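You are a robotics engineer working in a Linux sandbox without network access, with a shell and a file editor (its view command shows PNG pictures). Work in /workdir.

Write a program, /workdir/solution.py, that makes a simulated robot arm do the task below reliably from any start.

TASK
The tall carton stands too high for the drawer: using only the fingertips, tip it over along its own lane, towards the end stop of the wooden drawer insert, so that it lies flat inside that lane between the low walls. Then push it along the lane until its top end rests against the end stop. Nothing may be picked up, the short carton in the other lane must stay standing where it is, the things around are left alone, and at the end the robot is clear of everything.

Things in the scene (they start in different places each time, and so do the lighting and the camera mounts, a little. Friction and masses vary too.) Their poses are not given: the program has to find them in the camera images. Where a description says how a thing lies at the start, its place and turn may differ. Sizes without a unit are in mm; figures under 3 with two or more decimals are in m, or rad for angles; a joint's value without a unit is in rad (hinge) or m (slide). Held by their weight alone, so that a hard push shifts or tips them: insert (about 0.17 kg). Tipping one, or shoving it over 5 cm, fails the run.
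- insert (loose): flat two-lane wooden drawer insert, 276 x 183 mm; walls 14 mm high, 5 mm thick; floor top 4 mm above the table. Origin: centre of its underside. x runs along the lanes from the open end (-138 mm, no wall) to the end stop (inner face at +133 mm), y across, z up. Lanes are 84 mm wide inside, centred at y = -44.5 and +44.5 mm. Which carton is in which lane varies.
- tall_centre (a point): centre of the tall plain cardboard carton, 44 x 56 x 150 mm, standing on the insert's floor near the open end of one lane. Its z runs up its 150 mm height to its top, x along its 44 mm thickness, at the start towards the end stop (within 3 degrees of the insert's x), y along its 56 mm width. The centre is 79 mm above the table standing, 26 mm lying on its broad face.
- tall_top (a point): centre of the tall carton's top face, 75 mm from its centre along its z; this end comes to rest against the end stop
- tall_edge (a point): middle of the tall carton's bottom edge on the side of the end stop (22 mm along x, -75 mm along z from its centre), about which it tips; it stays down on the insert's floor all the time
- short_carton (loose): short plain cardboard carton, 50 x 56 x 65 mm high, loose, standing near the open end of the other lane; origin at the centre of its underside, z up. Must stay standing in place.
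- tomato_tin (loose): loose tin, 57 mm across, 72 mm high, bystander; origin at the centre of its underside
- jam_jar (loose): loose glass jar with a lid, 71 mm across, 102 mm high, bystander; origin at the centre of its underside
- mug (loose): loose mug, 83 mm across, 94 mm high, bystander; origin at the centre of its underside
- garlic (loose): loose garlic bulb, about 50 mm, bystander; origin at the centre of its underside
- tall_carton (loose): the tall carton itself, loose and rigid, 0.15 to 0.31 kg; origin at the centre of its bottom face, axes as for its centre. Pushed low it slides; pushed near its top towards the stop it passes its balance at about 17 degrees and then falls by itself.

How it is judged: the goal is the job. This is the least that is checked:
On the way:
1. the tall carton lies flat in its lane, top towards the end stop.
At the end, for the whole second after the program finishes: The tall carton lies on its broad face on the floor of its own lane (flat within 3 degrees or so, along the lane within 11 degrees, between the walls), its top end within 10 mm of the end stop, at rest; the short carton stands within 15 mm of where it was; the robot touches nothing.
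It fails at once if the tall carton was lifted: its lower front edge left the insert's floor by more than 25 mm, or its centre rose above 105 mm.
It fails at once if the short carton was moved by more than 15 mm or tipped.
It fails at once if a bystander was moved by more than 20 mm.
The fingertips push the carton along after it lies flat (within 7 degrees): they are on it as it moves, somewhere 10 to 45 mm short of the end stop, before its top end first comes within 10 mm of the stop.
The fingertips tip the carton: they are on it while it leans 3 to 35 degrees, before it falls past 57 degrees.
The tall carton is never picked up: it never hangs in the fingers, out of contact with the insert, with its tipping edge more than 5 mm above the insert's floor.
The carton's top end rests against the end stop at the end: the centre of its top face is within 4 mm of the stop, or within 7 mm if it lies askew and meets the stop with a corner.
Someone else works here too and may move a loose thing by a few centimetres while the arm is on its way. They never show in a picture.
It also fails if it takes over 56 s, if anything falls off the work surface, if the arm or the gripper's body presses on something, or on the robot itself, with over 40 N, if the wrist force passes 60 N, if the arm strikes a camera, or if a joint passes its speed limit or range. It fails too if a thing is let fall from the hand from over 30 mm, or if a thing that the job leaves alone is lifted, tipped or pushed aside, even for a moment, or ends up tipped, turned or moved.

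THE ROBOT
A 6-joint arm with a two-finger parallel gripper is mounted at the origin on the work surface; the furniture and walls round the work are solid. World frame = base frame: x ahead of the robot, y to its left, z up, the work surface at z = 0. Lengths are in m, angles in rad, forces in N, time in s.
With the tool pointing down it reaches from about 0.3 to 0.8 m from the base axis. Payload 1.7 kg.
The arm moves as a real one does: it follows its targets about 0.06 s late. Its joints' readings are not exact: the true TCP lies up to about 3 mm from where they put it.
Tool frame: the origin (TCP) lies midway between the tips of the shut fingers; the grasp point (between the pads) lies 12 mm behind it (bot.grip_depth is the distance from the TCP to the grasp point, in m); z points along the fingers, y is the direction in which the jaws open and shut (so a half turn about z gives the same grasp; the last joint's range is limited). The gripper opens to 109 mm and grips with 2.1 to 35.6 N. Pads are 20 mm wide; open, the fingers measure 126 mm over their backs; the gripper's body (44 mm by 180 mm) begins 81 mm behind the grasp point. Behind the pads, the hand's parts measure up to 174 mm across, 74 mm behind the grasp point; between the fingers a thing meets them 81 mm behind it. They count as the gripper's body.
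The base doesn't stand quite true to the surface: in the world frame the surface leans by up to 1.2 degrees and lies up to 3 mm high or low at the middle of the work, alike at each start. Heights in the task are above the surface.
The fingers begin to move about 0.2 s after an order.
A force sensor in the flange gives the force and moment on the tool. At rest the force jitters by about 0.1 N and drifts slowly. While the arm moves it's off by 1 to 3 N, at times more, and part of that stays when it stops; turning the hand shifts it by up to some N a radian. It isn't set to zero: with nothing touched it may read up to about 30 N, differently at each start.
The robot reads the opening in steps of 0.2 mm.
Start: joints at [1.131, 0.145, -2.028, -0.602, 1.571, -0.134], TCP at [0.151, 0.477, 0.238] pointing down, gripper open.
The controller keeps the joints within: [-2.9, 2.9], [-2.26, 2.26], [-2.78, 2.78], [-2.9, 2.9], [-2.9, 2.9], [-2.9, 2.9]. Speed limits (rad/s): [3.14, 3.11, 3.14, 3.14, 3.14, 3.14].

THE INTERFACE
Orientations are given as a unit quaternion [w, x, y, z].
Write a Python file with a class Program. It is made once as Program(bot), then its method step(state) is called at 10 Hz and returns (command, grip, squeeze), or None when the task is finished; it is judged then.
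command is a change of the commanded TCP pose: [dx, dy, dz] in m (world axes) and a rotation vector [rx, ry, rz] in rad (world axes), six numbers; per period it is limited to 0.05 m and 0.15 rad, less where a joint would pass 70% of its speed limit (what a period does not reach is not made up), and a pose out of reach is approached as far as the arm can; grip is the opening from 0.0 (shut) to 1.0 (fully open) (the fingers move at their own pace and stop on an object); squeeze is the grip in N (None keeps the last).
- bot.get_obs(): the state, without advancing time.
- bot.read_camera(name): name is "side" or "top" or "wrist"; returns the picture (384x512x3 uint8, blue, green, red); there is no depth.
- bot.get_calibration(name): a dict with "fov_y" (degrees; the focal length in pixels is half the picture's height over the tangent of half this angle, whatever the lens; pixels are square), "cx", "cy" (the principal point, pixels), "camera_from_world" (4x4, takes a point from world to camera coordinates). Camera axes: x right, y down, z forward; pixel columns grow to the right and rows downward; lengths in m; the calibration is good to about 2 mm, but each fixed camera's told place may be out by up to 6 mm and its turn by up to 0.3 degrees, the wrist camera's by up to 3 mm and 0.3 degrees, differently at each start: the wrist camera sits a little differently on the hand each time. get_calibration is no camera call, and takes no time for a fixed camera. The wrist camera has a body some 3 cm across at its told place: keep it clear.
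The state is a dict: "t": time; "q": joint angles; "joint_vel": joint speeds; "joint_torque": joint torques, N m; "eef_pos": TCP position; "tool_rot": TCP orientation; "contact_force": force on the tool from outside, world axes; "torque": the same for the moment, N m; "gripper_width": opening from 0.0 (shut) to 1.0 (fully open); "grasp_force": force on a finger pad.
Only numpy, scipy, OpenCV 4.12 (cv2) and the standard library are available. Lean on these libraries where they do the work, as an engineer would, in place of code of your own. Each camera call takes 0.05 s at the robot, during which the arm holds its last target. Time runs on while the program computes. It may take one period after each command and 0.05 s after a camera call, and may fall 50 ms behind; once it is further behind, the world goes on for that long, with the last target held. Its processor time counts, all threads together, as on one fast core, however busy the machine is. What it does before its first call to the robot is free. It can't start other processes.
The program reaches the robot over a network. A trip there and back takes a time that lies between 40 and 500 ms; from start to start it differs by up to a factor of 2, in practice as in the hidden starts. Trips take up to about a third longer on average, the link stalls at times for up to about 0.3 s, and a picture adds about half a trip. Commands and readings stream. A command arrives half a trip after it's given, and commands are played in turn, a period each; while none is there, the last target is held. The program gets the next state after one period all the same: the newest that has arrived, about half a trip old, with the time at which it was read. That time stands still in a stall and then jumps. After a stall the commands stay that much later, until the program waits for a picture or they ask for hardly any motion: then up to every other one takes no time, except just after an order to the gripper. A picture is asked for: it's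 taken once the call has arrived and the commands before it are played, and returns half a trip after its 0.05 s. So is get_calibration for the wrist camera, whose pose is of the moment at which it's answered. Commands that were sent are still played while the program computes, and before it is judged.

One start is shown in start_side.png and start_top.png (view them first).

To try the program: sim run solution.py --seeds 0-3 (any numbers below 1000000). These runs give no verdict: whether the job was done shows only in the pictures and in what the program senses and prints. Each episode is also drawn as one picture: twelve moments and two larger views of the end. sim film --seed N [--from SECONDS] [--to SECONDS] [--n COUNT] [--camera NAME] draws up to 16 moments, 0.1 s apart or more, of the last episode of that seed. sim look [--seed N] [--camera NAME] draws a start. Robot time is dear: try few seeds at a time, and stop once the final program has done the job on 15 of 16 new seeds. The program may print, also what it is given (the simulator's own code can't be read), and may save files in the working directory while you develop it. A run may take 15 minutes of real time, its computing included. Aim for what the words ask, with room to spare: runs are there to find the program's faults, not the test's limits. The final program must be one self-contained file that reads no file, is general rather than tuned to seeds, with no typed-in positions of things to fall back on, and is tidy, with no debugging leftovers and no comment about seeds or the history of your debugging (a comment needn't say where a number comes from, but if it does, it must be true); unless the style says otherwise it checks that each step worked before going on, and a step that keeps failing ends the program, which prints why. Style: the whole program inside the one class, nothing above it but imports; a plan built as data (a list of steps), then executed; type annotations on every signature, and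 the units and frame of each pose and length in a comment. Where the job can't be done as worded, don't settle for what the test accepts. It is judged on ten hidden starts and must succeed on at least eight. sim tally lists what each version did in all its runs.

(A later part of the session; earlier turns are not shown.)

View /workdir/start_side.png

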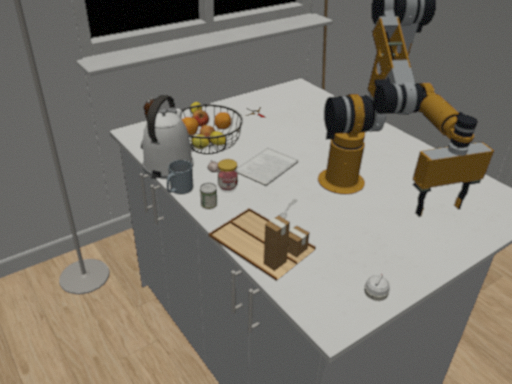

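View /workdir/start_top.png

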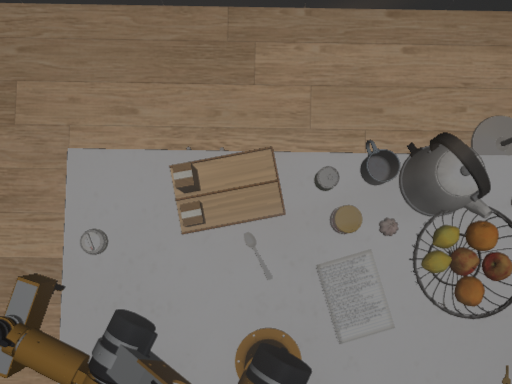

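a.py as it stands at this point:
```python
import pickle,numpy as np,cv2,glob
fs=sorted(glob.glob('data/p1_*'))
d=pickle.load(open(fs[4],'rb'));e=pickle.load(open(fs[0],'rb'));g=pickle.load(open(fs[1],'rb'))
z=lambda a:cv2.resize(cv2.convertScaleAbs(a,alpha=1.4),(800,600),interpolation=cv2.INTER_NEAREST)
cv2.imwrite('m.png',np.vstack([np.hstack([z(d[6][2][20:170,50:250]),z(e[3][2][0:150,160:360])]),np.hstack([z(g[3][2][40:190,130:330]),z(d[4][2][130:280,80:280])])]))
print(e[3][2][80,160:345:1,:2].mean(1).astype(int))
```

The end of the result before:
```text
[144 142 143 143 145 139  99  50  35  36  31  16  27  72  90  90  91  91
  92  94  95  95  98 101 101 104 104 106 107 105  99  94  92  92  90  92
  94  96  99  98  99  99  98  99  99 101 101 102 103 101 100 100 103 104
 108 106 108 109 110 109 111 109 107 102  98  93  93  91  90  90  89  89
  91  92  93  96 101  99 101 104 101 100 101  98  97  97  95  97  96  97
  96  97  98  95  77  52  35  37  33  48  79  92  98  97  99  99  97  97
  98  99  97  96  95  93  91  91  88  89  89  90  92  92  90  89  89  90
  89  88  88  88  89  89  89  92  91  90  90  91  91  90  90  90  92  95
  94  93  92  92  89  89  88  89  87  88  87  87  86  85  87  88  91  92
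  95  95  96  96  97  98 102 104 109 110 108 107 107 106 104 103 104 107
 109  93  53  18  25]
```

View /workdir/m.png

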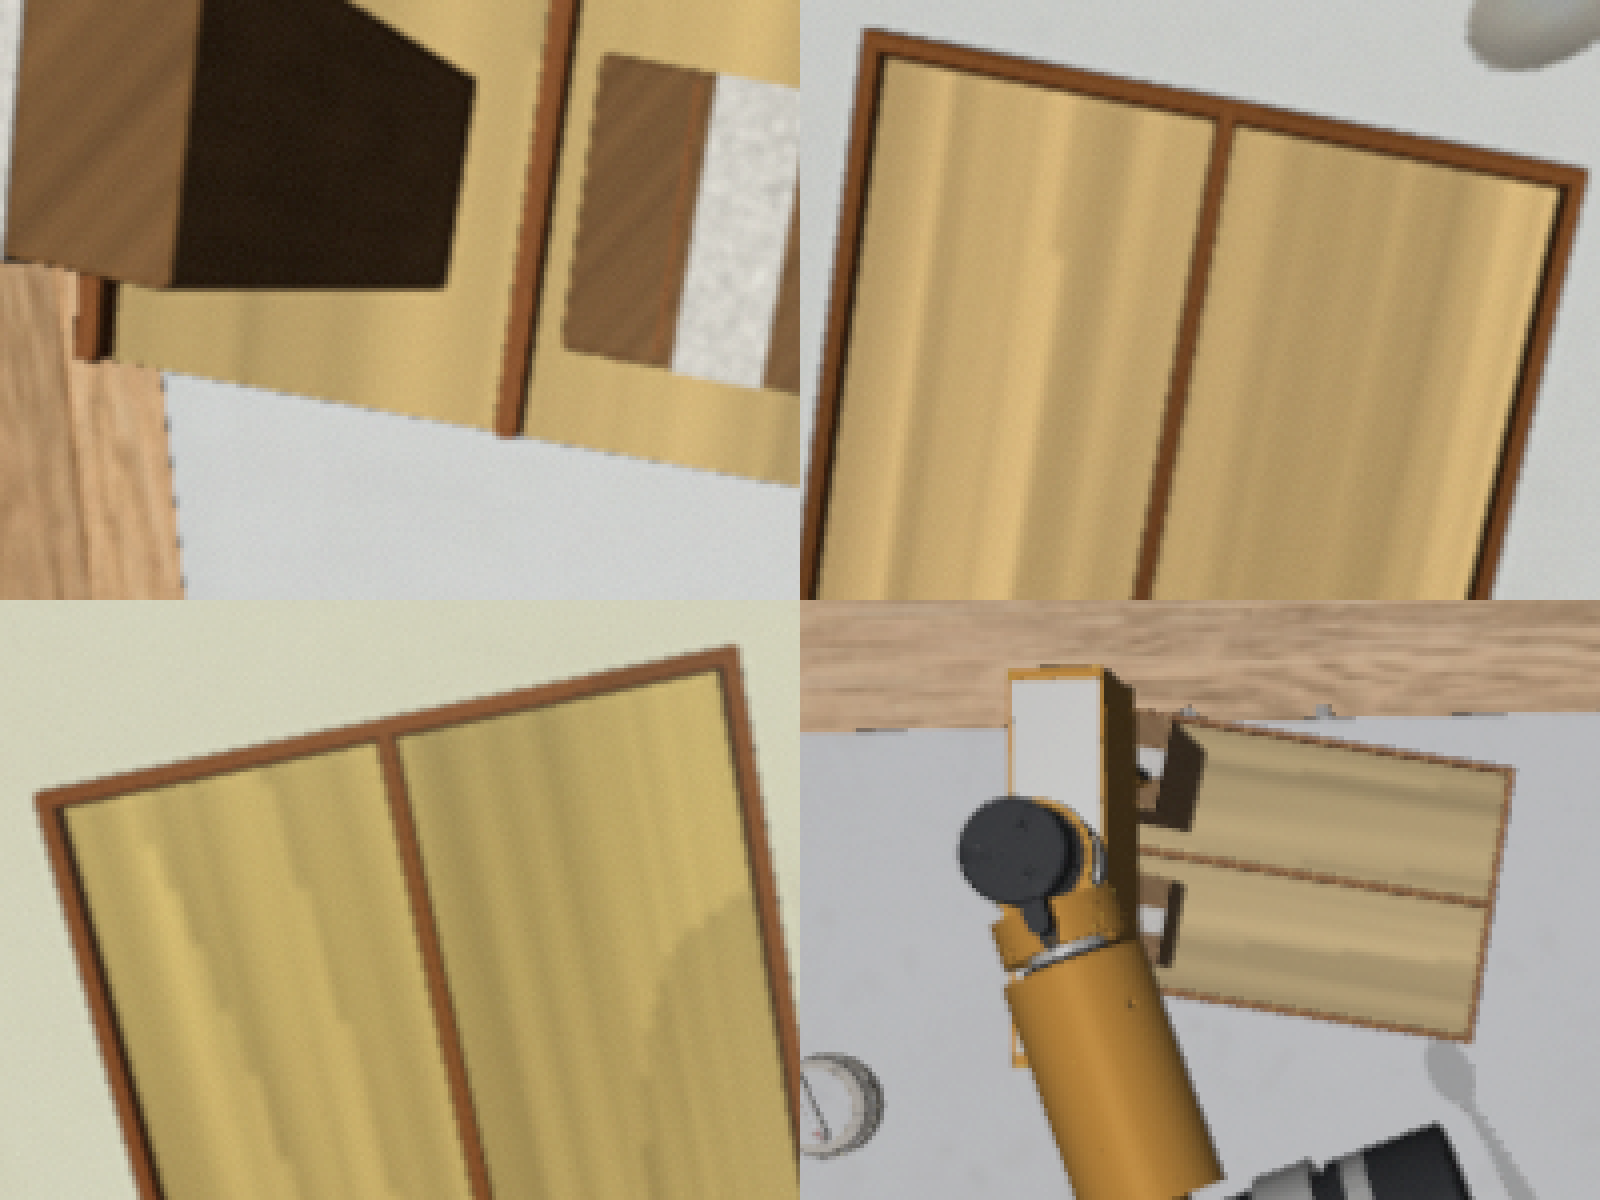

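```bash
cd /workdir; cat > solution.py <<'E'
from itertools import combinations, product
from typing import Any, Callable, Generator, NamedTuple, Optional

import cv2
import numpy as np
from scipy.optimize import least_squares
from scipy.spatial.transform import Rotation


class Program:
    """Tip the tall carton over in its lane and push it against the end stop.

    The insert and the cartons are modelled as boxes whose edges are fitted to the pictures:
    roughly with the top camera, then with the wrist camera before and after each contact.

    Lengths are in m and angles in rad. Poses are 4x4 matrices. Frames:
      world   the robot's base.
      insert  centre of its underside; x along the lanes to the stop, z up.
      carton  centre of the face that it now rests on; x towards the stop, z up.
      tool    at the TCP; z along the fingers, y along the jaws' travel.
    """

    Action = Generator[np.ndarray, None, None]  # yields one command per period

    class Failed(Exception):
        """A step's check did not hold; the message says why."""

    class Step(NamedTuple):
        name: str
        action: Callable[[], "Program.Action"]
        on_failure: str  # name of the step from which to try again

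    class Scene(NamedTuple):
        # [0:6] insert x, y, z (m), roll, pitch, yaw (rad), world frame;
        # [6:9] tall carton and [9:12] short carton x, y (m), yaw (rad), insert frame.
        params: np.ndarray
        lying: bool  # whether the tall carton lies flat

    class View(NamedTuple):
        grey: np.ndarray  # picture in which wood and cardboard are dark, the counter about 1
        edge_distance: np.ndarray  # px to the nearest edge, one map per gradient direction
        projection: np.ndarray  # 3x4, world (m) to homogeneous pixels
        eye: np.ndarray  # camera centre, m, world frame
        focal: float  # px
        hand: list  # (world pose, box) of the hand's parts that hide things

    class Edges(NamedTuple):
        body: np.ndarray  # the body to which each sample belongs
        point: np.ndarray  # m, frame of that body
        normal: np.ndarray  # unit vector in the picture, from dark to bright

    # Bodies, and where each one's x, y and yaw are in Scene.params.
    INSERT, TALL, SHORT = 0, 1, 2
    PLANAR = ([0, 1, 5], [6, 7, 8], [9, 10, 11])

    # Insert, m, insert frame. A box is (lowest corner, highest corner).
    FLOOR_Z = 0.004
    WALL_Z = 0.018
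    STOP_X = 0.133
    LANE_Y = 0.0445
    LANE_WIDTH = 0.084
    FLOOR = ((-0.138, -0.0915, 0.0), (0.138, 0.0915, FLOOR_Z))
    WALLS = (
        ((-0.138, -0.0915, FLOOR_Z), (0.138, -0.0865, WALL_Z)),
        ((-0.138, -0.0025, FLOOR_Z), (0.138, 0.0025, WALL_Z)),
        ((-0.138, 0.0865, FLOOR_Z), (0.138, 0.0915, WALL_Z)),
        ((STOP_X, -0.0915, FLOOR_Z), (0.138, 0.0915, WALL_Z)),
    )

    # Cartons, m, carton frame.
    THICKNESS, WIDTH, HEIGHT = 0.044, 0.056, 0.150
    SHORT_SIZE = (0.050, 0.056, 0.065)

    # Hand, m, tool frame.
    FULL_OPENING = 0.109
    PUSH_OPENING = 0.018  # two fingertips side by side keep the carton square
    PAD_HALF_WIDTH = 0.010

    # Contacts, m and rad; heights are above the insert's floor.
    STAND_OFF = 0.020  # from the pads to the carton before a push
    HOVER = 0.025  # from the fingertips down to the carton's top before going down
    TIP_HEIGHT = 0.130
    TIP_LEAN = np.radians(30.0)  # well past the carton's balance
    PUSH_HEIGHT = 0.020
    FIRST_GAP = 0.010  # left to the stop by the long push, then measured and closed
    PRESS = 0.001  # pushed beyond the measured gap
    SEATED_GAP = 0.0015  # a measured gap below this counts as resting against the stop
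    IN_PLACE = 0.006  # a thing seen within this distance of its expected place has not moved

    PERIOD = 0.1  # s
    TRAVEL_SPEED, CARE_SPEED, PUSH_SPEED, SEAT_SPEED = 0.25, 0.10, 0.05, 0.025  # m/s, peak
    TURN_SPEED = 1.3  # rad/s, peak
    FORCE_LIMIT = 12.0  # N, change of the wrist force that ends a guarded move
    MIN_SUPPORT = 0.5  # share of a body's visible outline that must be found in a picture
    DIRECTIONS = 12  # gradient directions told apart
    MAX_TRIES = 3
    DEADLINE = 50.0  # s, after which no step is begun

    def __init__(self, bot: Any) -> None:
        cv2.setNumThreads(1)
        self.bot = bot
        self.state = bot.get_obs()
        self.target = self._tool_pose(self.state)  # commanded tool pose, world frame
        self.opening = self.FULL_OPENING  # commanded, m
        self.wrist_calibration: dict = {}
        self.camera_from_tool = np.eye(4)  # wrist camera, m
        self.scene: Optional[Program.Scene] = None
        self.push_end = np.eye(4)  # tool pose at which the last push ended, world frame
        self.gap = np.inf  # from the carton's top end to the stop, m
        self.plan = [
            self.Step("find insert", self._find_insert, "find insert"),
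            self.Step("survey", self._survey, "survey"),
            self.Step("line up to tip", self._line_up_to_tip, "survey"),
            self.Step("tip", self._tip, "survey"),
            self.Step("check fall", self._check_fall, "survey"),
            self.Step("line up to push", self._line_up_to_push, "check fall"),
            self.Step("push", self._push, "check fall"),
            self.Step("seat", self._seat, "check fall"),
        ]
        self.commands = self._execute()

    def step(self, state: dict) -> Optional[tuple[np.ndarray, float, None]]:
        self.state = state
        command = next(self.commands, None)
        if command is None:
            return None
        return command, self.opening / self.FULL_OPENING, None

    def _execute(self) -> Action:
        """Run the plan, going back after a failed step and giving up if it keeps failing."""
        names = [step.name for step in self.plan]
        failures = dict.fromkeys(names, 0)
        index = 0
        while index < len(self.plan):
            step = self.plan[index]
            if self.state["t"] > self.DEADLINE:
                print(f"Giving up: no time left for '{step.name}'.")
                yield from self._rise()
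                return
            try:
                yield from step.action()
                index += 1
            except self.Failed as reason:
                print(f"'{step.name}' failed: {reason}.")
                yield from self._rise()
                failures[step.name] += 1
                if failures[step.name] == self.MAX_TRIES:
                    print(f"Giving up: '{step.name}' failed {self.MAX_TRIES} times.")
                    return
                index = names.index(step.on_failure)
        print(f"Done: the carton lies flat, measured {self.gap * 1000:.1f} mm from the stop.")

    # ---------------------------------------------------------------- steps

    def _find_insert(self) -> Action:
        """Read the wrist camera's mounting and find the insert with the top camera."""
        yield from self._settle()
        self.wrist_calibration = self.bot.get_calibration("wrist")
        self.camera_from_tool = (np.asarray(self.wrist_calibration["camera_from_world"])
                                 @ self._tool_pose(self.bot.get_obs()))
        picture = self.bot.read_camera("top")
        view = self._make_view(picture, self.bot.get_calibration("top"), [])
        x, y, yaw = self._match_footprint(picture, view)
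        guesses = [scene for turn in (0.0, np.pi)
                   for scene in self._standing_guesses(np.array([x, y, 0, 0, 0, yaw + turn]))]
        self._recognise(view, guesses, 0.012, [self.INSERT])

    def _survey(self) -> Action:
        """See the whole insert from above and tell which carton is in which lane."""
        self.opening = self.FULL_OPENING
        yield from self._move(self._over_insert(0.0, 0.018, 0.28), self.TRAVEL_SPEED)
        view = yield from self._look()
        guesses = self._standing_guesses(self.scene.params[:6])
        if self.scene.lying:
            guesses.append(self.scene)
        self._recognise(view, guesses, 0.06, [self.INSERT, self.TALL, self.SHORT])

    def _line_up_to_tip(self) -> Action:
        if not self.scene.lying:
            yield from self._line_up(self.TIP_HEIGHT)

    def _tip(self) -> Action:
        """Carry a point high on the carton's back along its arc about the tipping edge."""
        if self.scene.lying:
            return
        path = []
        for lean in np.linspace(0.0, self.TIP_LEAN, 7):
            # The pushed point relative to the tipping edge, m, carton frame before the tip.
            ahead = self.TIP_HEIGHT * np.sin(lean) - self.THICKNESS * np.cos(lean)
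            height = self.TIP_HEIGHT * np.cos(lean) + self.THICKNESS * np.sin(lean)
            path.append(self._behind_carton(-ahead - self.THICKNESS, height))
        yield from self._follow(path, self.PUSH_SPEED * 1.5, guarded=True)

    def _check_fall(self) -> Action:
        """Check from above that the carton lies flat in its lane."""
        self.opening = self.FULL_OPENING
        yield from self._rise()
        yield from self._move(self._over_insert(0.0, 0.018, 0.25), self.TRAVEL_SPEED)
        view = yield from self._look()
        guesses = [self.scene]
        if not self.scene.lying:
            params = self.scene.params.copy()
            params[6] += (self.THICKNESS + self.HEIGHT) / 2
            guesses.append(self.Scene(params, True))
        self._recognise(view, guesses, 0.045, [self.INSERT, self.TALL])
        if not self.scene.lying:
            raise self.Failed("the carton is still standing")
        _, y, yaw = self.scene.params[self.PLANAR[self.TALL]]
        half_span = (self.WIDTH * np.cos(yaw) + self.HEIGHT * abs(np.sin(yaw))) / 2  # m
        if abs(abs(y) - self.LANE_Y) + half_span > self.LANE_WIDTH / 2 + 0.003:
            raise self.Failed("the carton does not lie between its lane's walls")

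    def _line_up_to_push(self) -> Action:
        yield from self._line_up(self.PUSH_HEIGHT)

    def _push(self) -> Action:
        """Push the carton along its lane to a little short of the stop, and measure the rest."""
        travel = max(self._gap() - self.FIRST_GAP, 0.0)  # m, along the lane
        self.push_end = self._behind_carton(-travel, self.PUSH_HEIGHT)
        yield from self._move(self.push_end, self.PUSH_SPEED, guarded=True)
        yield from self._measure_gap(travel)

    def _seat(self) -> Action:
        """Close the measured gap from where the last push ended, so camera offsets cancel."""
        for _ in range(self.MAX_TRIES):
            if self.gap < self.SEATED_GAP:
                return
            if self.state["t"] > self.DEADLINE - 3.0:
                break
            start = self.push_end @ self._shift(-0.012, 0.0, 0.0)  # m, tool frame
            self.push_end = self.push_end @ self._shift(self.gap + self.PRESS, 0.0, 0.0)
            yield from self._move(start @ self._shift(0.0, 0.0, -0.05), self.TRAVEL_SPEED)
            yield from self._move(start, self.CARE_SPEED, guarded=True)
            yield from self._move(self.push_end, self.SEAT_SPEED, guarded=True)
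            yield from self._measure_gap(self.gap)
        if self.gap >= self.SEATED_GAP:
            raise self.Failed(f"the carton is still {self.gap * 1000:.1f} mm from the stop")

    def _line_up(self, height: float) -> Action:
        """Bring the fingertips behind the carton, `height` m above the insert's floor.

        Someone may move things meanwhile, so the scene is checked above the spot and at it.
        """
        self.opening = self.PUSH_OPENING
        hover = self._tall_size(self.scene.lying)[2] + self.HOVER  # m above the floor
        for level, speed, guarded in ((hover, self.TRAVEL_SPEED, False),
                                      (height, self.CARE_SPEED, True)):
            yield from self._move(self._behind_carton(self.STAND_OFF, level), speed, guarded)
            yield from self._confirm(self.scene)
        yield from self._move(self._behind_carton(self.STAND_OFF / 2, height), self.CARE_SPEED)

    def _measure_gap(self, travel: float) -> Action:
        """Back off and look down on the stop after pushing the carton by `travel` m."""
        params = self.scene.params.copy()
        params[6] += travel
        self.scene = self.Scene(params, True)
        back = self.target @ self._shift(-0.008, 0.0, 0.0)  # m, tool frame
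        yield from self._move(back, self.CARE_SPEED)
        yield from self._move(back @ self._shift(0.0, 0.0, -0.05), self.TRAVEL_SPEED)
        yield from self._move(self._over_insert(0.085, params[7] / 2 + 0.018, 0.125),
                              self.TRAVEL_SPEED)
        yield from self._confirm(self.scene, 2 * self.IN_PLACE)
        self.gap = self._gap()

    def _confirm(self, expected: Scene, tolerance: float = IN_PLACE) -> Action:
        """Look again and fail if the tall carton is over `tolerance` m from where expected."""
        view = yield from self._look()
        self._recognise(view, [expected], 0.045, [self.INSERT, self.TALL])
        before, now = (self._frames(s.params)[self.TALL][:2, 3] for s in (expected, self.scene))
        moved = np.linalg.norm(now - before)  # m, world frame
        if moved > tolerance:
            raise self.Failed(f"the carton is {moved * 1000:.0f} mm from where it was expected")

    def _gap(self) -> float:
        """Distance from the centre of the lying carton's top face to the stop, m."""
        x, _, yaw = self.scene.params[self.PLANAR[self.TALL]]
        return self.STOP_X - x - self.HEIGHT / 2 * np.cos(yaw)

    # ---------------------------------------------------------------- poses and motion

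    @staticmethod
    def _shift(x: float, y: float, z: float) -> np.ndarray:
        """A pure translation, m, in the frame of the pose that it follows."""
        pose = np.eye(4)
        pose[:3, 3] = x, y, z
        return pose

    @classmethod
    def _pose(cls, position: Any, rotation: Rotation) -> np.ndarray:
        """A pose from a position (m) and a rotation given in the same frame."""
        pose = cls._shift(*position)
        pose[:3, :3] = rotation.as_matrix()
        return pose

    @classmethod
    def _tool_pose(cls, state: dict) -> np.ndarray:
        """The measured tool pose, m, world frame."""
        return cls._pose(state["eef_pos"], Rotation.from_quat(state["tool_rot"], scalar_first=True))

    def _over_insert(self, x: float, y: float, z: float) -> np.ndarray:
        """World pose of the tool at x, y, z (m, insert frame): down, camera towards the stop."""
        insert = self._frames(self.scene.params)[self.INSERT]
        return insert @ self._pose((x, y, z), Rotation.from_euler("x", np.pi))

    def _behind_carton(self, distance: float, height: float) -> np.ndarray:
        """World pose with the pads `distance` m behind the tall carton, `height` m above the floor."""
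        x, y, yaw = self.scene.params[self.PLANAR[self.TALL]]
        half = self._tall_size(self.scene.lying)[0] / 2  # m, from its centre to its back
        return self._over_insert(x - half * np.cos(yaw) - self.PAD_HALF_WIDTH - distance,
                                 y - half * np.sin(yaw), self.FLOOR_Z + height)

    def _rise(self) -> Action:
        """Go straight up until the fingertips are above the tall carton."""
        if self.scene is not None:
            insert_z = self.scene.params[2]  # m, world frame
            lift = insert_z + self.HEIGHT + 1.5 * self.HOVER - self.target[2, 3]  # m
            if lift > 0:
                yield from self._move(self._shift(0.0, 0.0, lift) @ self.target, self.TRAVEL_SPEED)

    def _move(self, goal: np.ndarray, speed: float, guarded: bool = False) -> Action:
        """Go straight to the tool pose `goal` (m, world frame) at up to `speed` m/s."""
        yield from self._follow([goal], speed, guarded)

    def _follow(self, path: list[np.ndarray], speed: float, guarded: bool) -> Action:
        """Go through the tool poses `path` (m, world frame), starting and ending smoothly.

        A guarded move fails when the wrist force changes by more than pushing a carton explains.
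        """
        points = np.array([pose[:3, 3] for pose in [self.target, *path]])
        along = np.r_[0.0, np.cumsum(np.linalg.norm(np.diff(points, axis=0), axis=1))]
        turn = Rotation.from_matrix(path[-1][:3, :3] @ self.target[:3, :3].T).as_rotvec()
        duration = np.pi / 2 * max(along[-1] / speed, np.linalg.norm(turn) / self.TURN_SPEED)
        periods = max(int(np.ceil(duration / self.PERIOD)), 3)
        shares = (1 - np.cos(np.linspace(0.0, np.pi, periods + 1))) / 2
        force = np.array(self.state["contact_force"])
        for before, share in zip(shares, shares[1:]):
            if guarded and np.linalg.norm(self.state["contact_force"] - force) > self.FORCE_LIMIT:
                raise self.Failed("the fingers met something firm")
            position = np.array([np.interp(share * along[-1], along, axis) for axis in points.T])
            command = np.r_[position - self.target[:3, 3], turn * (share - before)]
            self.target = self._pose(position, Rotation.from_rotvec(command[3:])
                                     * Rotation.from_matrix(self.target[:3, :3]))
            yield command

    def _settle(self) -> Action:
        """Wait until arm and fingers are seen at rest on their targets."""
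        for _ in range(25):
            yield np.zeros(6)
            error = np.linalg.norm(self.state["eef_pos"] - self.target[:3, 3])  # m
            opening = self.state["gripper_width"] * self.FULL_OPENING  # m
            if (error < 0.003 and abs(opening - self.opening) < 0.003
                    and np.abs(self.state["joint_vel"]).max() < 0.015):
                return
        self.target = self._tool_pose(self.state)
        raise self.Failed("the arm did not come to rest on its target")

    # ---------------------------------------------------------------- pictures

    def _look(self) -> Generator[np.ndarray, None, View]:
        """Take a wrist picture with the arm at rest."""
        yield from self._settle()
        picture = self.bot.read_camera("wrist")
        return self._wrist_view(picture, self.bot.get_obs())

    def _wrist_view(self, picture: np.ndarray, state: dict) -> View:
        tool = self._tool_pose(state)
        half = state["gripper_width"] * self.FULL_OPENING / 2
        # Generous boxes round the gripper's body and its two fingers, m, tool frame.
        boxes = [((-0.03, -0.09, -0.12), (0.026, 0.09, -0.075))]
        for side in (-1, 1):
            for back, lowest, highest in ((0.012, -0.04, 0.004), (0.024, -0.08, -0.025)):
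                inner, outer = sorted((side * (half - 0.004), side * (half + back)))
                boxes.append(((-0.014, inner, lowest), (0.014, outer, highest)))
        calibration = dict(self.wrist_calibration,
                           camera_from_world=self.camera_from_tool @ np.linalg.inv(tool))
        return self._make_view(picture, calibration, [(tool, box) for box in boxes])

    def _make_view(self, picture: np.ndarray, calibration: dict, hand: list) -> View:
        grey = cv2.GaussianBlur(picture[:, :, :2].mean(axis=2, dtype=np.float32), (0, 0), 0.7)
        grey /= max(np.percentile(grey, 90), 1.0)
        dx, dy = ((200 * cv2.Sobel(grey, cv2.CV_32F, *order)).astype(np.int16)
                  for order in ((1, 0), (0, 1)))
        is_edge = cv2.Canny(dx, dy, 35, 60, L2gradient=True) > 0
        angle = np.arctan2(dy[is_edge], dx[is_edge])
        maps = []
        width = 2 * np.pi / self.DIRECTIONS
        for index in range(self.DIRECTIONS):
            empty = np.ones(grey.shape, np.uint8)
            empty[is_edge] = np.cos(angle - index * width) < np.cos(0.9 * width)
            maps.append(cv2.distanceTransform(empty, cv2.DIST_L2, 3))
        focal = grey.shape[0] / 2 / np.tan(np.radians(calibration["fov_y"]) / 2)
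        lens = np.array([[focal, 0, calibration["cx"]], [0, focal, calibration["cy"]], [0, 0, 1]])
        pose = np.asarray(calibration["camera_from_world"])
        return self.View(grey, np.array(maps), lens @ pose[:3], np.linalg.inv(pose)[:3, 3],
                         focal, hand)

    @staticmethod
    def _project(view: View, points: np.ndarray) -> np.ndarray:
        """Pixels of `points` (m, world frame)."""
        seen = points @ view.projection[:, :3].T + view.projection[:, 3]
        return seen[..., :2] / np.maximum(seen[..., 2:], 1e-3)

    def _match_footprint(self, picture: np.ndarray, view: View) -> tuple[float, float, float]:
        """x, y (m) and yaw (rad, up to a half turn) of the insert's brown rectangle, world frame."""
        cell = 0.005  # m
        xs, ys = np.arange(-0.1, 1.0, cell), np.arange(-1.0, 1.0, cell)  # m, world frame
        ground = np.stack(np.broadcast_arrays(xs[:, None], ys[None], self.WALL_Z), axis=-1)
        blue, _, red = cv2.split(picture.astype(np.float32))
        warmth = (red - blue) / (red + blue + 10)
        low, high = np.percentile(warmth, [15, 70])
        warmth = np.clip((warmth - low) / (high - low), 0, 1).astype(np.float32)
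        plan_view = cv2.remap(warmth, self._project(view, ground).astype(np.float32), None,
                              cv2.INTER_LINEAR, borderMode=cv2.BORDER_CONSTANT, borderValue=0)
        radius = 40  # cells
        u, v = np.mgrid[-radius:radius + 1, -radius:radius + 1] * cell
        half_length, half_width, _ = self.FLOOR[1]
        matches = []
        for yaw in np.radians(np.arange(0, 180, 4)):
            outside = np.maximum(np.abs(u * np.cos(yaw) + v * np.sin(yaw)) - half_length,
                                 np.abs(v * np.cos(yaw) - u * np.sin(yaw)) - half_width)  # m
            inside, rim = outside < 0, (outside >= 0) & (outside < 0.025)
            template = (inside / inside.sum() - rim / rim.sum()).astype(np.float32)
            _, best, _, (col, row) = cv2.minMaxLoc(cv2.filter2D(plan_view, -1, template))
            matches.append((best, xs[row], ys[col], yaw))
        return max(matches)[1:]

    # ---------------------------------------------------------------- scene model

    def _standing_guesses(self, insert: np.ndarray) -> list[Scene]:
        """Both ways to stand the cartons near the open end of `insert` (as Scene.params[:6])."""
        x = self.FLOOR[0][0] + self.THICKNESS  # m, insert frame
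        return [self.Scene(np.r_[insert, x, y, 0, x, -y, 0], False)
                for y in (-self.LANE_Y, self.LANE_Y)]

    def _tall_size(self, lying: bool) -> tuple[float, float, float]:
        """The tall carton's extent, m, carton frame."""
        if lying:
            return self.HEIGHT, self.WIDTH, self.THICKNESS
        return self.THICKNESS, self.WIDTH, self.HEIGHT

    def _frames(self, params: np.ndarray) -> np.ndarray:
        """Poses of the insert, the tall and the short carton, m, world frame."""
        insert = self._pose(params[:3], Rotation.from_euler("xyz", params[3:6]))
        cartons = [insert @ self._pose((x, y, self.FLOOR_Z), Rotation.from_rotvec([0, 0, yaw]))
                   for x, y, yaw in (params[6:9], params[9:12])]
        return np.array([insert, *cartons])

    def _world_points(self, params: np.ndarray, edges: Edges) -> np.ndarray:
        """The edge samples, m, world frame."""
        frames = self._frames(params)[edges.body]
        return np.einsum("nij,nj->ni", frames[:, :3, :3], edges.point) + frames[:, :3, 3]

    @staticmethod
    def _ray_entry(eye: np.ndarray, points: np.ndarray, pose: np.ndarray, box: Any) -> np.ndarray:
        """Where rays from `eye` (0) through `points` (1), world frame, enter a box; inf if never."""
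        origin = (eye - pose[:3, 3]) @ pose[:3, :3]
        rays = (points - eye) @ pose[:3, :3] + 1e-12
        first, second = (box[0] - origin) / rays, (box[1] - origin) / rays
        entry = np.minimum(first, second).max(axis=1)
        leave = np.maximum(first, second).min(axis=1)
        return np.where((entry < leave) & (leave > 0), entry, np.inf)

    def _visible_edges(self, view: View, scene: Scene, spacing: float) -> Edges:
        """Samples, `spacing` m apart, of the edges that should show a dark and a bright side.

        These are outlines, which are darker than the floor or counter behind them, and the
        rims of the cartons' upper faces, which are brighter than their sides.
        """
        frames = self._frames(scene.params)
        parts = [(self.INSERT, box) for box in (self.FLOOR, *self.WALLS)]
        for body, (x, y, z) in ((self.TALL, self._tall_size(scene.lying)),
                                (self.SHORT, self.SHORT_SIZE)):
            parts.append((body, ((-x / 2, -y / 2, 0.0), (x / 2, y / 2, z))))
        rows = []
        for part, (body, box) in enumerate(parts):
            eye = (view.eye - frames[body][:3, 3]) @ frames[body][:3, :3]  # m, body frame
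            for (a, b), (side_a, side_b) in product(combinations(range(3), 2),
                                                    product((0, 1), repeat=2)):
                out_a, out_b = np.eye(3)[a] * (2 * side_a - 1), np.eye(3)[b] * (2 * side_b - 1)
                start = np.array(box[0])
                start[a], start[b] = box[side_a][a], box[side_b][b]
                faces_a, faces_b = (eye - start) @ out_a > 0, (eye - start) @ out_b > 0
                if faces_a != faces_b:
                    bright = out_b if faces_a else out_a
                elif faces_a and b == 2 and body != self.INSERT:
                    bright = -out_a
                else:
                    continue
                axis = 3 - a - b
                tangent, length = np.eye(3)[axis], box[1][axis] - box[0][axis]
                count = int(length / spacing * (1 if body == self.INSERT else 2))
                rows += [(part, body, *(start + tangent * length * (i + 0.5) / count),
                          *tangent, *bright, faces_a != faces_b) for i in range(count)]
        table = np.array(rows)
        owner, body, outline = table[:, 0], table[:, 1].astype(int), table[:, 11] > 0
        edges = self.Edges(body, table[:, 2:5], np.zeros((len(table), 2)))
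        points = self._world_points(scene.params, edges)
        tangent, bright = (np.einsum("nij,nj->ni", frames[body, :3, :3], table[:, i:i + 3])
                           for i in (5, 8))

        pixels = self._project(view, points)
        normal = (self._project(view, points + 1e-4 * tangent) - pixels) @ [[0, 1], [-1, 0]]
        normal /= np.linalg.norm(normal, axis=1, keepdims=True) + 1e-12
        towards_bright = self._project(view, points + 1e-4 * bright) - pixels
        normal *= np.sign((normal * towards_bright).sum(axis=1, keepdims=True))

        keep = ((pixels > 3) & (pixels < np.array(view.grey.shape[::-1]) - 4)).all(axis=1)
        for pose, box in view.hand:
            keep &= self._ray_entry(view.eye, points, pose, box) > 1
        for part, (other, box) in enumerate(parts):
            hidden = self._ray_entry(view.eye, points, frames[other], box) < 0.999
            if box is not self.FLOOR:
                beside = self._ray_entry(view.eye, points + 0.001 * bright, frames[other], box)
                hidden |= outline & np.isfinite(beside)
            keep &= ~hidden | (owner == part)
        return self.Edges(body[keep], edges.point[keep], normal[keep])

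    # ---------------------------------------------------------------- fitting

    def _recognise(self, view: View, guesses: list[Scene], reach: float, needed: list[int]) -> None:
        """Adopt the guess that best explains `view` after moving by up to `reach` m.

        Fails unless enough of the outline of each of the bodies `needed` is in the picture.
        """
        results = []
        for scene in guesses:
            scene = self._search(view, scene, self.INSERT, (reach, reach, 3 * reach), 0.006)
            for body in (self.TALL, self.SHORT):
                scene = self._search(view, scene, body, (0.045, 0.012, 0.0), 0.003)
            scene = self._refine(view, scene)
            results.append((self._support(view, scene), scene))
        support, scene = results[int(np.argmax([support.sum() for support, _ in results]))]
        for body in needed:
            if support[body] < self.MIN_SUPPORT:
                name = ("insert", "tall carton", "short carton")[body]
                raise self.Failed(f"only {support[body]:.0%} of the {name}'s outline was seen")
        self.scene = scene

    def _search(self, view: View, scene: Scene, body: int, reach: tuple[float, float, float],
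                cell: float) -> Scene:
        """Slide and turn `body`, with what stands on it, to where its edges meet the picture's.

        `reach` is the range in x, y (m) and yaw (rad) of its parent frame, `cell` the grid (m).
        """
        edges = self._visible_edges(view, scene, 0.016)
        if body != self.INSERT:
            edges = self.Edges(*(field[edges.body == body] for field in edges))
        if len(edges.body) < 6:
            return scene
        angle = np.arctan2(edges.normal[:, 1], edges.normal[:, 0])
        direction = np.rint(angle / (2 * np.pi) * self.DIRECTIONS).astype(int) % self.DIRECTIONS
        parent = np.eye(4) if body == self.INSERT else self._frames(scene.params)[self.INSERT]
        params = scene.params
        for span, size in ((reach, cell), ((cell, cell, 0.07), cell / 3)):
            xs, ys, yaws = (np.arange(-round(half / step), round(half / step) + 1) * step
                            for half, step in zip(span, (size, size, 9 * size)))
            shifts = np.array(list(product(xs, ys)))
            offsets = shifts @ parent[:3, :2].T  # m, world frame
            best = (-1.0, 0.0, 0.0, 0.0)
            for yaw in yaws:
                turned = params.copy()
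                turned[self.PLANAR[body][2]] += yaw
                points = self._world_points(turned, edges)
                blur = np.maximum(size * view.focal / np.linalg.norm(points - view.eye, axis=1), 1.5)
                pixels = np.rint(self._project(view, points + offsets[:, None])).astype(int)
                pixels = np.clip(pixels, 0, np.array(view.grey.shape[::-1]) - 1)
                distance = view.edge_distance[direction, pixels[..., 1], pixels[..., 0]]
                score = np.maximum(1 - (distance / blur) ** 2 / 2, 0).mean(axis=1)
                best = max(best, (score.max(), *shifts[score.argmax()], yaw))
            params = params.copy()
            params[self.PLANAR[body]] += best[1:]
        return self.Scene(params, scene.lying)

    def _find_edges(self, view: View, params: np.ndarray, edges: Edges,
                    window: float) -> tuple[np.ndarray, np.ndarray, np.ndarray]:
        """Each sample's pixel, the offset (px, within `window`) to its edge, and whether found."""
        pixels = self._project(view, self._world_points(params, edges))
        offsets = np.arange(-window - 1.0, window + 1.25, 0.5)
        line = pixels[:, None] + offsets[None, :, None] * edges.normal[:, None]
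        profile = cv2.remap(view.grey, line.astype(np.float32), None, cv2.INTER_LINEAR,
                            borderMode=cv2.BORDER_REPLICATE)
        slope = profile[:, 2:] - profile[:, :-2]
        left, middle, right = slope[:, :-2], slope[:, 1:-1], slope[:, 2:]
        offsets = offsets[2:-2]
        peaks = (middle >= left) & (middle > right) & (middle > 0.025)
        pick = (peaks * middle * np.exp(-(offsets / window) ** 2)).argmax(axis=1)
        at = np.arange(len(pick)), pick
        curvature = np.minimum(left[at] - 2 * middle[at] + right[at], -1e-6)
        return pixels, offsets[pick] + 0.25 * (left[at] - right[at]) / curvature, peaks[at]

    def _misfit(self, params: np.ndarray, view: View, edges: Edges, targets: np.ndarray,
                prior: np.ndarray) -> np.ndarray:
        """Distances (px) from the model's edges to `targets`, then the pull towards `prior`."""
        # How far each parameter may stray from the prior at the cost of 1 px, m and rad.
        slack = np.array([0.01, 0.01, 0.003, 0.004, 0.004, 0.05] + [0.01, 0.01, 0.05] * 2)
        pixels = self._project(view, self._world_points(params, edges))
        return np.r_[((pixels - targets) * edges.normal).sum(axis=1), (params - prior) / slack]

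    def _refine(self, view: View, scene: Scene) -> Scene:
        """Fit all poses to sub-pixel edges found in ever narrower windows."""
        prior = scene.params
        for window in (6.0, 4.0, 2.5, 2.0):  # px
            edges = self._visible_edges(view, scene, 0.008)
            if len(edges.body) == 0:
                break
            pixels, offset, found = self._find_edges(view, scene.params, edges, window)
            targets = (pixels + offset[:, None] * edges.normal)[found]
            edges = self.Edges(*(field[found] for field in edges))
            fit = least_squares(self._misfit, scene.params, args=(view, edges, targets, prior),
                                loss="soft_l1", f_scale=window / 6, x_scale="jac", max_nfev=5)
            scene = self.Scene(fit.x, scene.lying)
        return scene

    def _support(self, view: View, scene: Scene) -> np.ndarray:
        """For each body, the share of its visible edge samples that lie on an edge."""
        edges = self._visible_edges(view, scene, 0.008)
        if len(edges.body) == 0:
            return np.zeros(3)
        _, offset, found = self._find_edges(view, scene.params, edges, 2.0)
        hits = np.bincount(edges.body, found & (np.abs(offset) < 1.2), minlength=3)
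        return hits / np.maximum(np.bincount(edges.body, minlength=3), 12)
E
cat > off.py <<'E'
import pickle,numpy as np,cv2,glob,time,sys
from solution import Program
np.set_printoptions(precision=2,suppress=True,linewidth=200)
class B:
    def __init__(s,o):s.o=o
    def get_obs(s):return s.o
SC=np.array([1e3]*3+[57.3]*3+[1e3,1e3,57.3]*2)
def draw(P,view,im,scene,z=2):
    e=P._visible_edges(view,scene,0.008);px,off,f=P._find_edges(view,scene.params,e,2.0)
    o=cv2.resize(cv2.convertScaleAbs(im,alpha=1.3),None,fx=z,fy=z,interpolation=cv2.INTER_CUBIC)
    for p,a,b in zip(px,off,f): cv2.circle(o,tuple(np.rint((p+.5)*z-.5).astype(int)),1,(0,255,0) if b and abs(a)<1.2 else (0,0,255),-1)
    return o,[round(float(np.mean(np.abs(off[f&(e.body==k)]))),2) if (f&(e.body==k)).any() else -1 for k in range(3)]
if __name__=='__main__':
  if len(sys.argv)>1:
    h=float(sys.argv[1]);Program.WALLS=tuple((a,(b[0],b[1],h)) for a,b in Program.WALLS)
  rows=[]
  for f in sorted(glob.glob('data/p1_*')):
    d=pickle.load(open(f,'rb'));P=Program(B(d[2][4]))
    P.wrist_calibration=d[2][3];P.camera_from_tool=d[2][3]['camera_from_world']@P._tool_pose(d[2][4])
    row=[]
    for i in (0,3,6):
        t=time.process_time();im=d[i][2]
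        try:
          if i==0:
            v=P._make_view(im,d[0][3],[]);x,y,yaw=P._match_footprint(im,v)
            g=[s for turn in (0,np.pi) for s in P._standing_guesses(np.array([x,y,0,0,0,yaw+turn]))]
            P._recognise(v,g,0.012,[0])
          else:
            v=P._wrist_view(im,d[i][4])
            P._recognise(v,P._standing_guesses(P.scene.params[:6]) if i==3 else [P.scene],0.06,[0,1])
        except P.Failed as e: print(e)
        t=time.process_time()-t
        o,r=draw(P,v,im,P.scene);row.append(cv2.resize(o[200:560,140:620] if i==0 else o,(680,510),interpolation=cv2.INTER_AREA))
        print(i,'%.2fs'%t,P.scene.params*SC,P._support(v,P.scene),r)
    rows.append(np.hstack(row))
  cv2.imwrite('m.png',np.vstack(rows[:4]))
E
export OMP_NUM_THREADS=1 OPENBLAS_NUM_THREADS=1; python3 off.py 0.014; python3 off.py
```

View /workdir/m.png

```text
0 1.91s [ 420.    213.13   -0.28   -0.04    0.97  259.63 -100.83   45.68   -2.89  -89.92  -42.63   -1.59] [1.   0.96 0.96] [0.24, 0.19, 0.21]
3 0.90s [ 415.94  215.35   -0.85   -0.04    0.88  259.59 -100.84   45.96   -2.8   -90.14  -42.66   -1.47] [1.   1.   0.96] [0.2, 0.22, 0.3]
6 0.45s [414.99 216.43  -2.51  -0.14   0.79 259.56 -99.7   46.63  -1.82 -89.02 -42.8   -1.97] [0.96 0.96 0.95] [0.34, 0.37, 0.29]
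0 1.63s [397.78 261.62  -2.01  -0.25   0.24 281.23 -79.98  47.7  -15.29 -97.63 -45.13   0.63] [0.99 0.62 0.94] [0.21, 0.47, 0.31]
3 0.54s [406.44 257.82   0.95   0.13   0.88 281.4  -76.17  42.83   2.05 -98.43 -45.3    0.05] [1.   0.56 1.  ] [0.15, 0.14, 0.23]
6 0.30s [405.5  258.44  -0.07   0.33   0.92 281.37 -75.3   42.67   2.28 -97.93 -45.38   0.24] [1.   0.59 0.98] [0.24, 0.17, 0.29]
0 1.41s [405.43 235.13  -1.12  -0.36   0.41 271.21 -86.27 -48.57  -0.84 -94.83  45.66   0.32] [1.   0.99 0.96] [0.27, 0.21, 0.32]
3 0.59s [408.73 242.75   1.33  -0.18   0.85 271.15 -87.08 -48.3    0.09 -94.32  45.85  -0.51] [1. 1. 1.] [0.2, 0.18, 0.31]
6 0.31s [407.6  243.63  -0.53   0.17   0.94 271.12 -86.07 -48.65  -0.7  -93.38  46.21   0.31] [1.   0.96 0.99] [0.37, 0.27, 0.25]
0 1.37s [ 356.25  234.52   -6.96   -0.01    0.9   264.41 -106.53  -44.85   -2.25 -104.91   48.02   -1.19] [1.   0.93 0.88] [0.25, 0.15, 0.25]
3 0.58s [ 356.48  233.47   -1.86   -0.2     0.94  264.43 -106.66  -46.26   -1.51 -105.26   48.44   -1.16] [1. 1. 1.] [0.18, 0.14, 0.26]
6 0.31s [ 355.25  234.49   -3.04   -0.23    0.87  264.41 -105.63  -46.51   -2.62 -104.3    48.41   -1.02] [0.98 0.95 0.99] [0.32, 0.38, 0.33]
0 1.38s [440.25 160.8  -10.83  -0.14   0.88 259.17 -88.74  44.97  -2.41 -89.61 -45.66  -0.24] [1.   0.97 0.96] [0.26, 0.22, 0.17]
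3 0.64s [446.27 158.69  -4.54   0.16   1.   259.59 -88.13  45.67  -1.57 -89.21 -45.46  -0.18] [1.   0.96 0.96] [0.21, 0.38, 0.25]
6 0.31s [445.53 158.8   -5.1    0.15   0.96 259.52 -87.71  45.92  -0.96 -88.54 -45.4    0.05] [0.99 0.96 0.85] [0.23, 0.25, 0.24]
0 1.96s [ 419.93  213.16   -1.02   -0.05    0.97  259.62 -101.05   45.8    -2.75  -90.06  -42.57   -1.64] [1.   0.97 0.96] [0.22, 0.2, 0.2]
3 0.93s [ 415.97  215.44   -3.34   -0.1     0.77  259.59 -101.8    46.24   -2.28  -90.94  -43.     -1.67] [0.99 1.   0.97] [0.46, 0.15, 0.21]
6 0.46s [415.04 216.81  -3.79  -0.24   0.76 259.57 -99.56  46.86  -1.87 -88.78 -42.97  -1.73] [0.9  0.97 0.95] [0.63, 0.28, 0.3]
0 1.51s [397.72 261.66  -3.62  -0.25   0.26 281.25 -80.24  47.9  -15.25 -97.99 -44.99   0.57] [0.99 0.62 0.92] [0.19, 0.47, 0.31]
3 0.55s [406.44 257.8   -2.21   0.08   0.69 281.37 -77.49  43.59   2.29 -99.92 -45.39   0.25] [0.95 0.55 1.  ] [0.33, 0.12, 0.21]
6 0.27s [404.23 264.61  -2.02   0.1    0.76 281.32 -69.3   43.45   3.24 -92.02 -45.7    0.28] [0.87 0.53 0.96] [0.6, 0.33, 0.27]
0 1.40s [405.36 235.2   -2.51  -0.33   0.41 271.21 -86.54 -48.41  -0.88 -95.07  45.86   0.4 ] [1.   0.99 0.96] [0.25, 0.2, 0.32]
3 0.58s [408.66 242.76  -1.4   -0.15   0.81 271.17 -88.13 -48.38  -0.2  -95.48  46.27  -0.27] [0.98 1.   1.  ] [0.39, 0.11, 0.23]
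6 0.31s [407.56 244.22  -2.09   0.22   0.89 271.22 -85.87 -48.66  -0.84 -92.96  46.53   0.14] [0.79 0.97 0.99] [0.66, 0.18, 0.19]
0 1.46s [ 356.26  234.6    -8.93   -0.01    0.83  264.4  -106.79  -44.88   -2.36 -105.24   48.09   -1.14] [1.   0.93 0.88] [0.23, 0.16, 0.24]
3 0.59s [ 356.49  233.47   -4.84   -0.11    0.9   264.44 -108.09  -46.72   -2.01 -106.45   48.53   -1.23] [0.9 1.  1. ] [0.42, 0.12, 0.22]
6 0.32s [ 355.37  234.78   -4.35   -0.12    0.87  264.43 -105.67  -46.88   -2.55 -104.16   48.52   -1.03] [0.79 0.95 0.97] [0.71, 0.3, 0.33]
0 1.40s [440.18 160.92 -12.5   -0.14   0.92 259.17 -88.99  45.19  -2.31 -89.8  -45.57  -0.27] [1.   0.97 0.96] [0.24, 0.22, 0.16]
3 0.66s [446.38 159.47  -6.77   0.03   0.94 259.6  -87.96  46.    -1.58 -88.96 -45.57  -0.09] [0.9  0.96 0.96] [0.38, 0.28, 0.23]
6 0.34s [445.61 158.97  -6.3    0.06   0.92 259.56 -87.38  46.13  -1.06 -88.32 -45.41   0.05] [0.93 0.96 0.85] [0.41, 0.18, 0.42]
```

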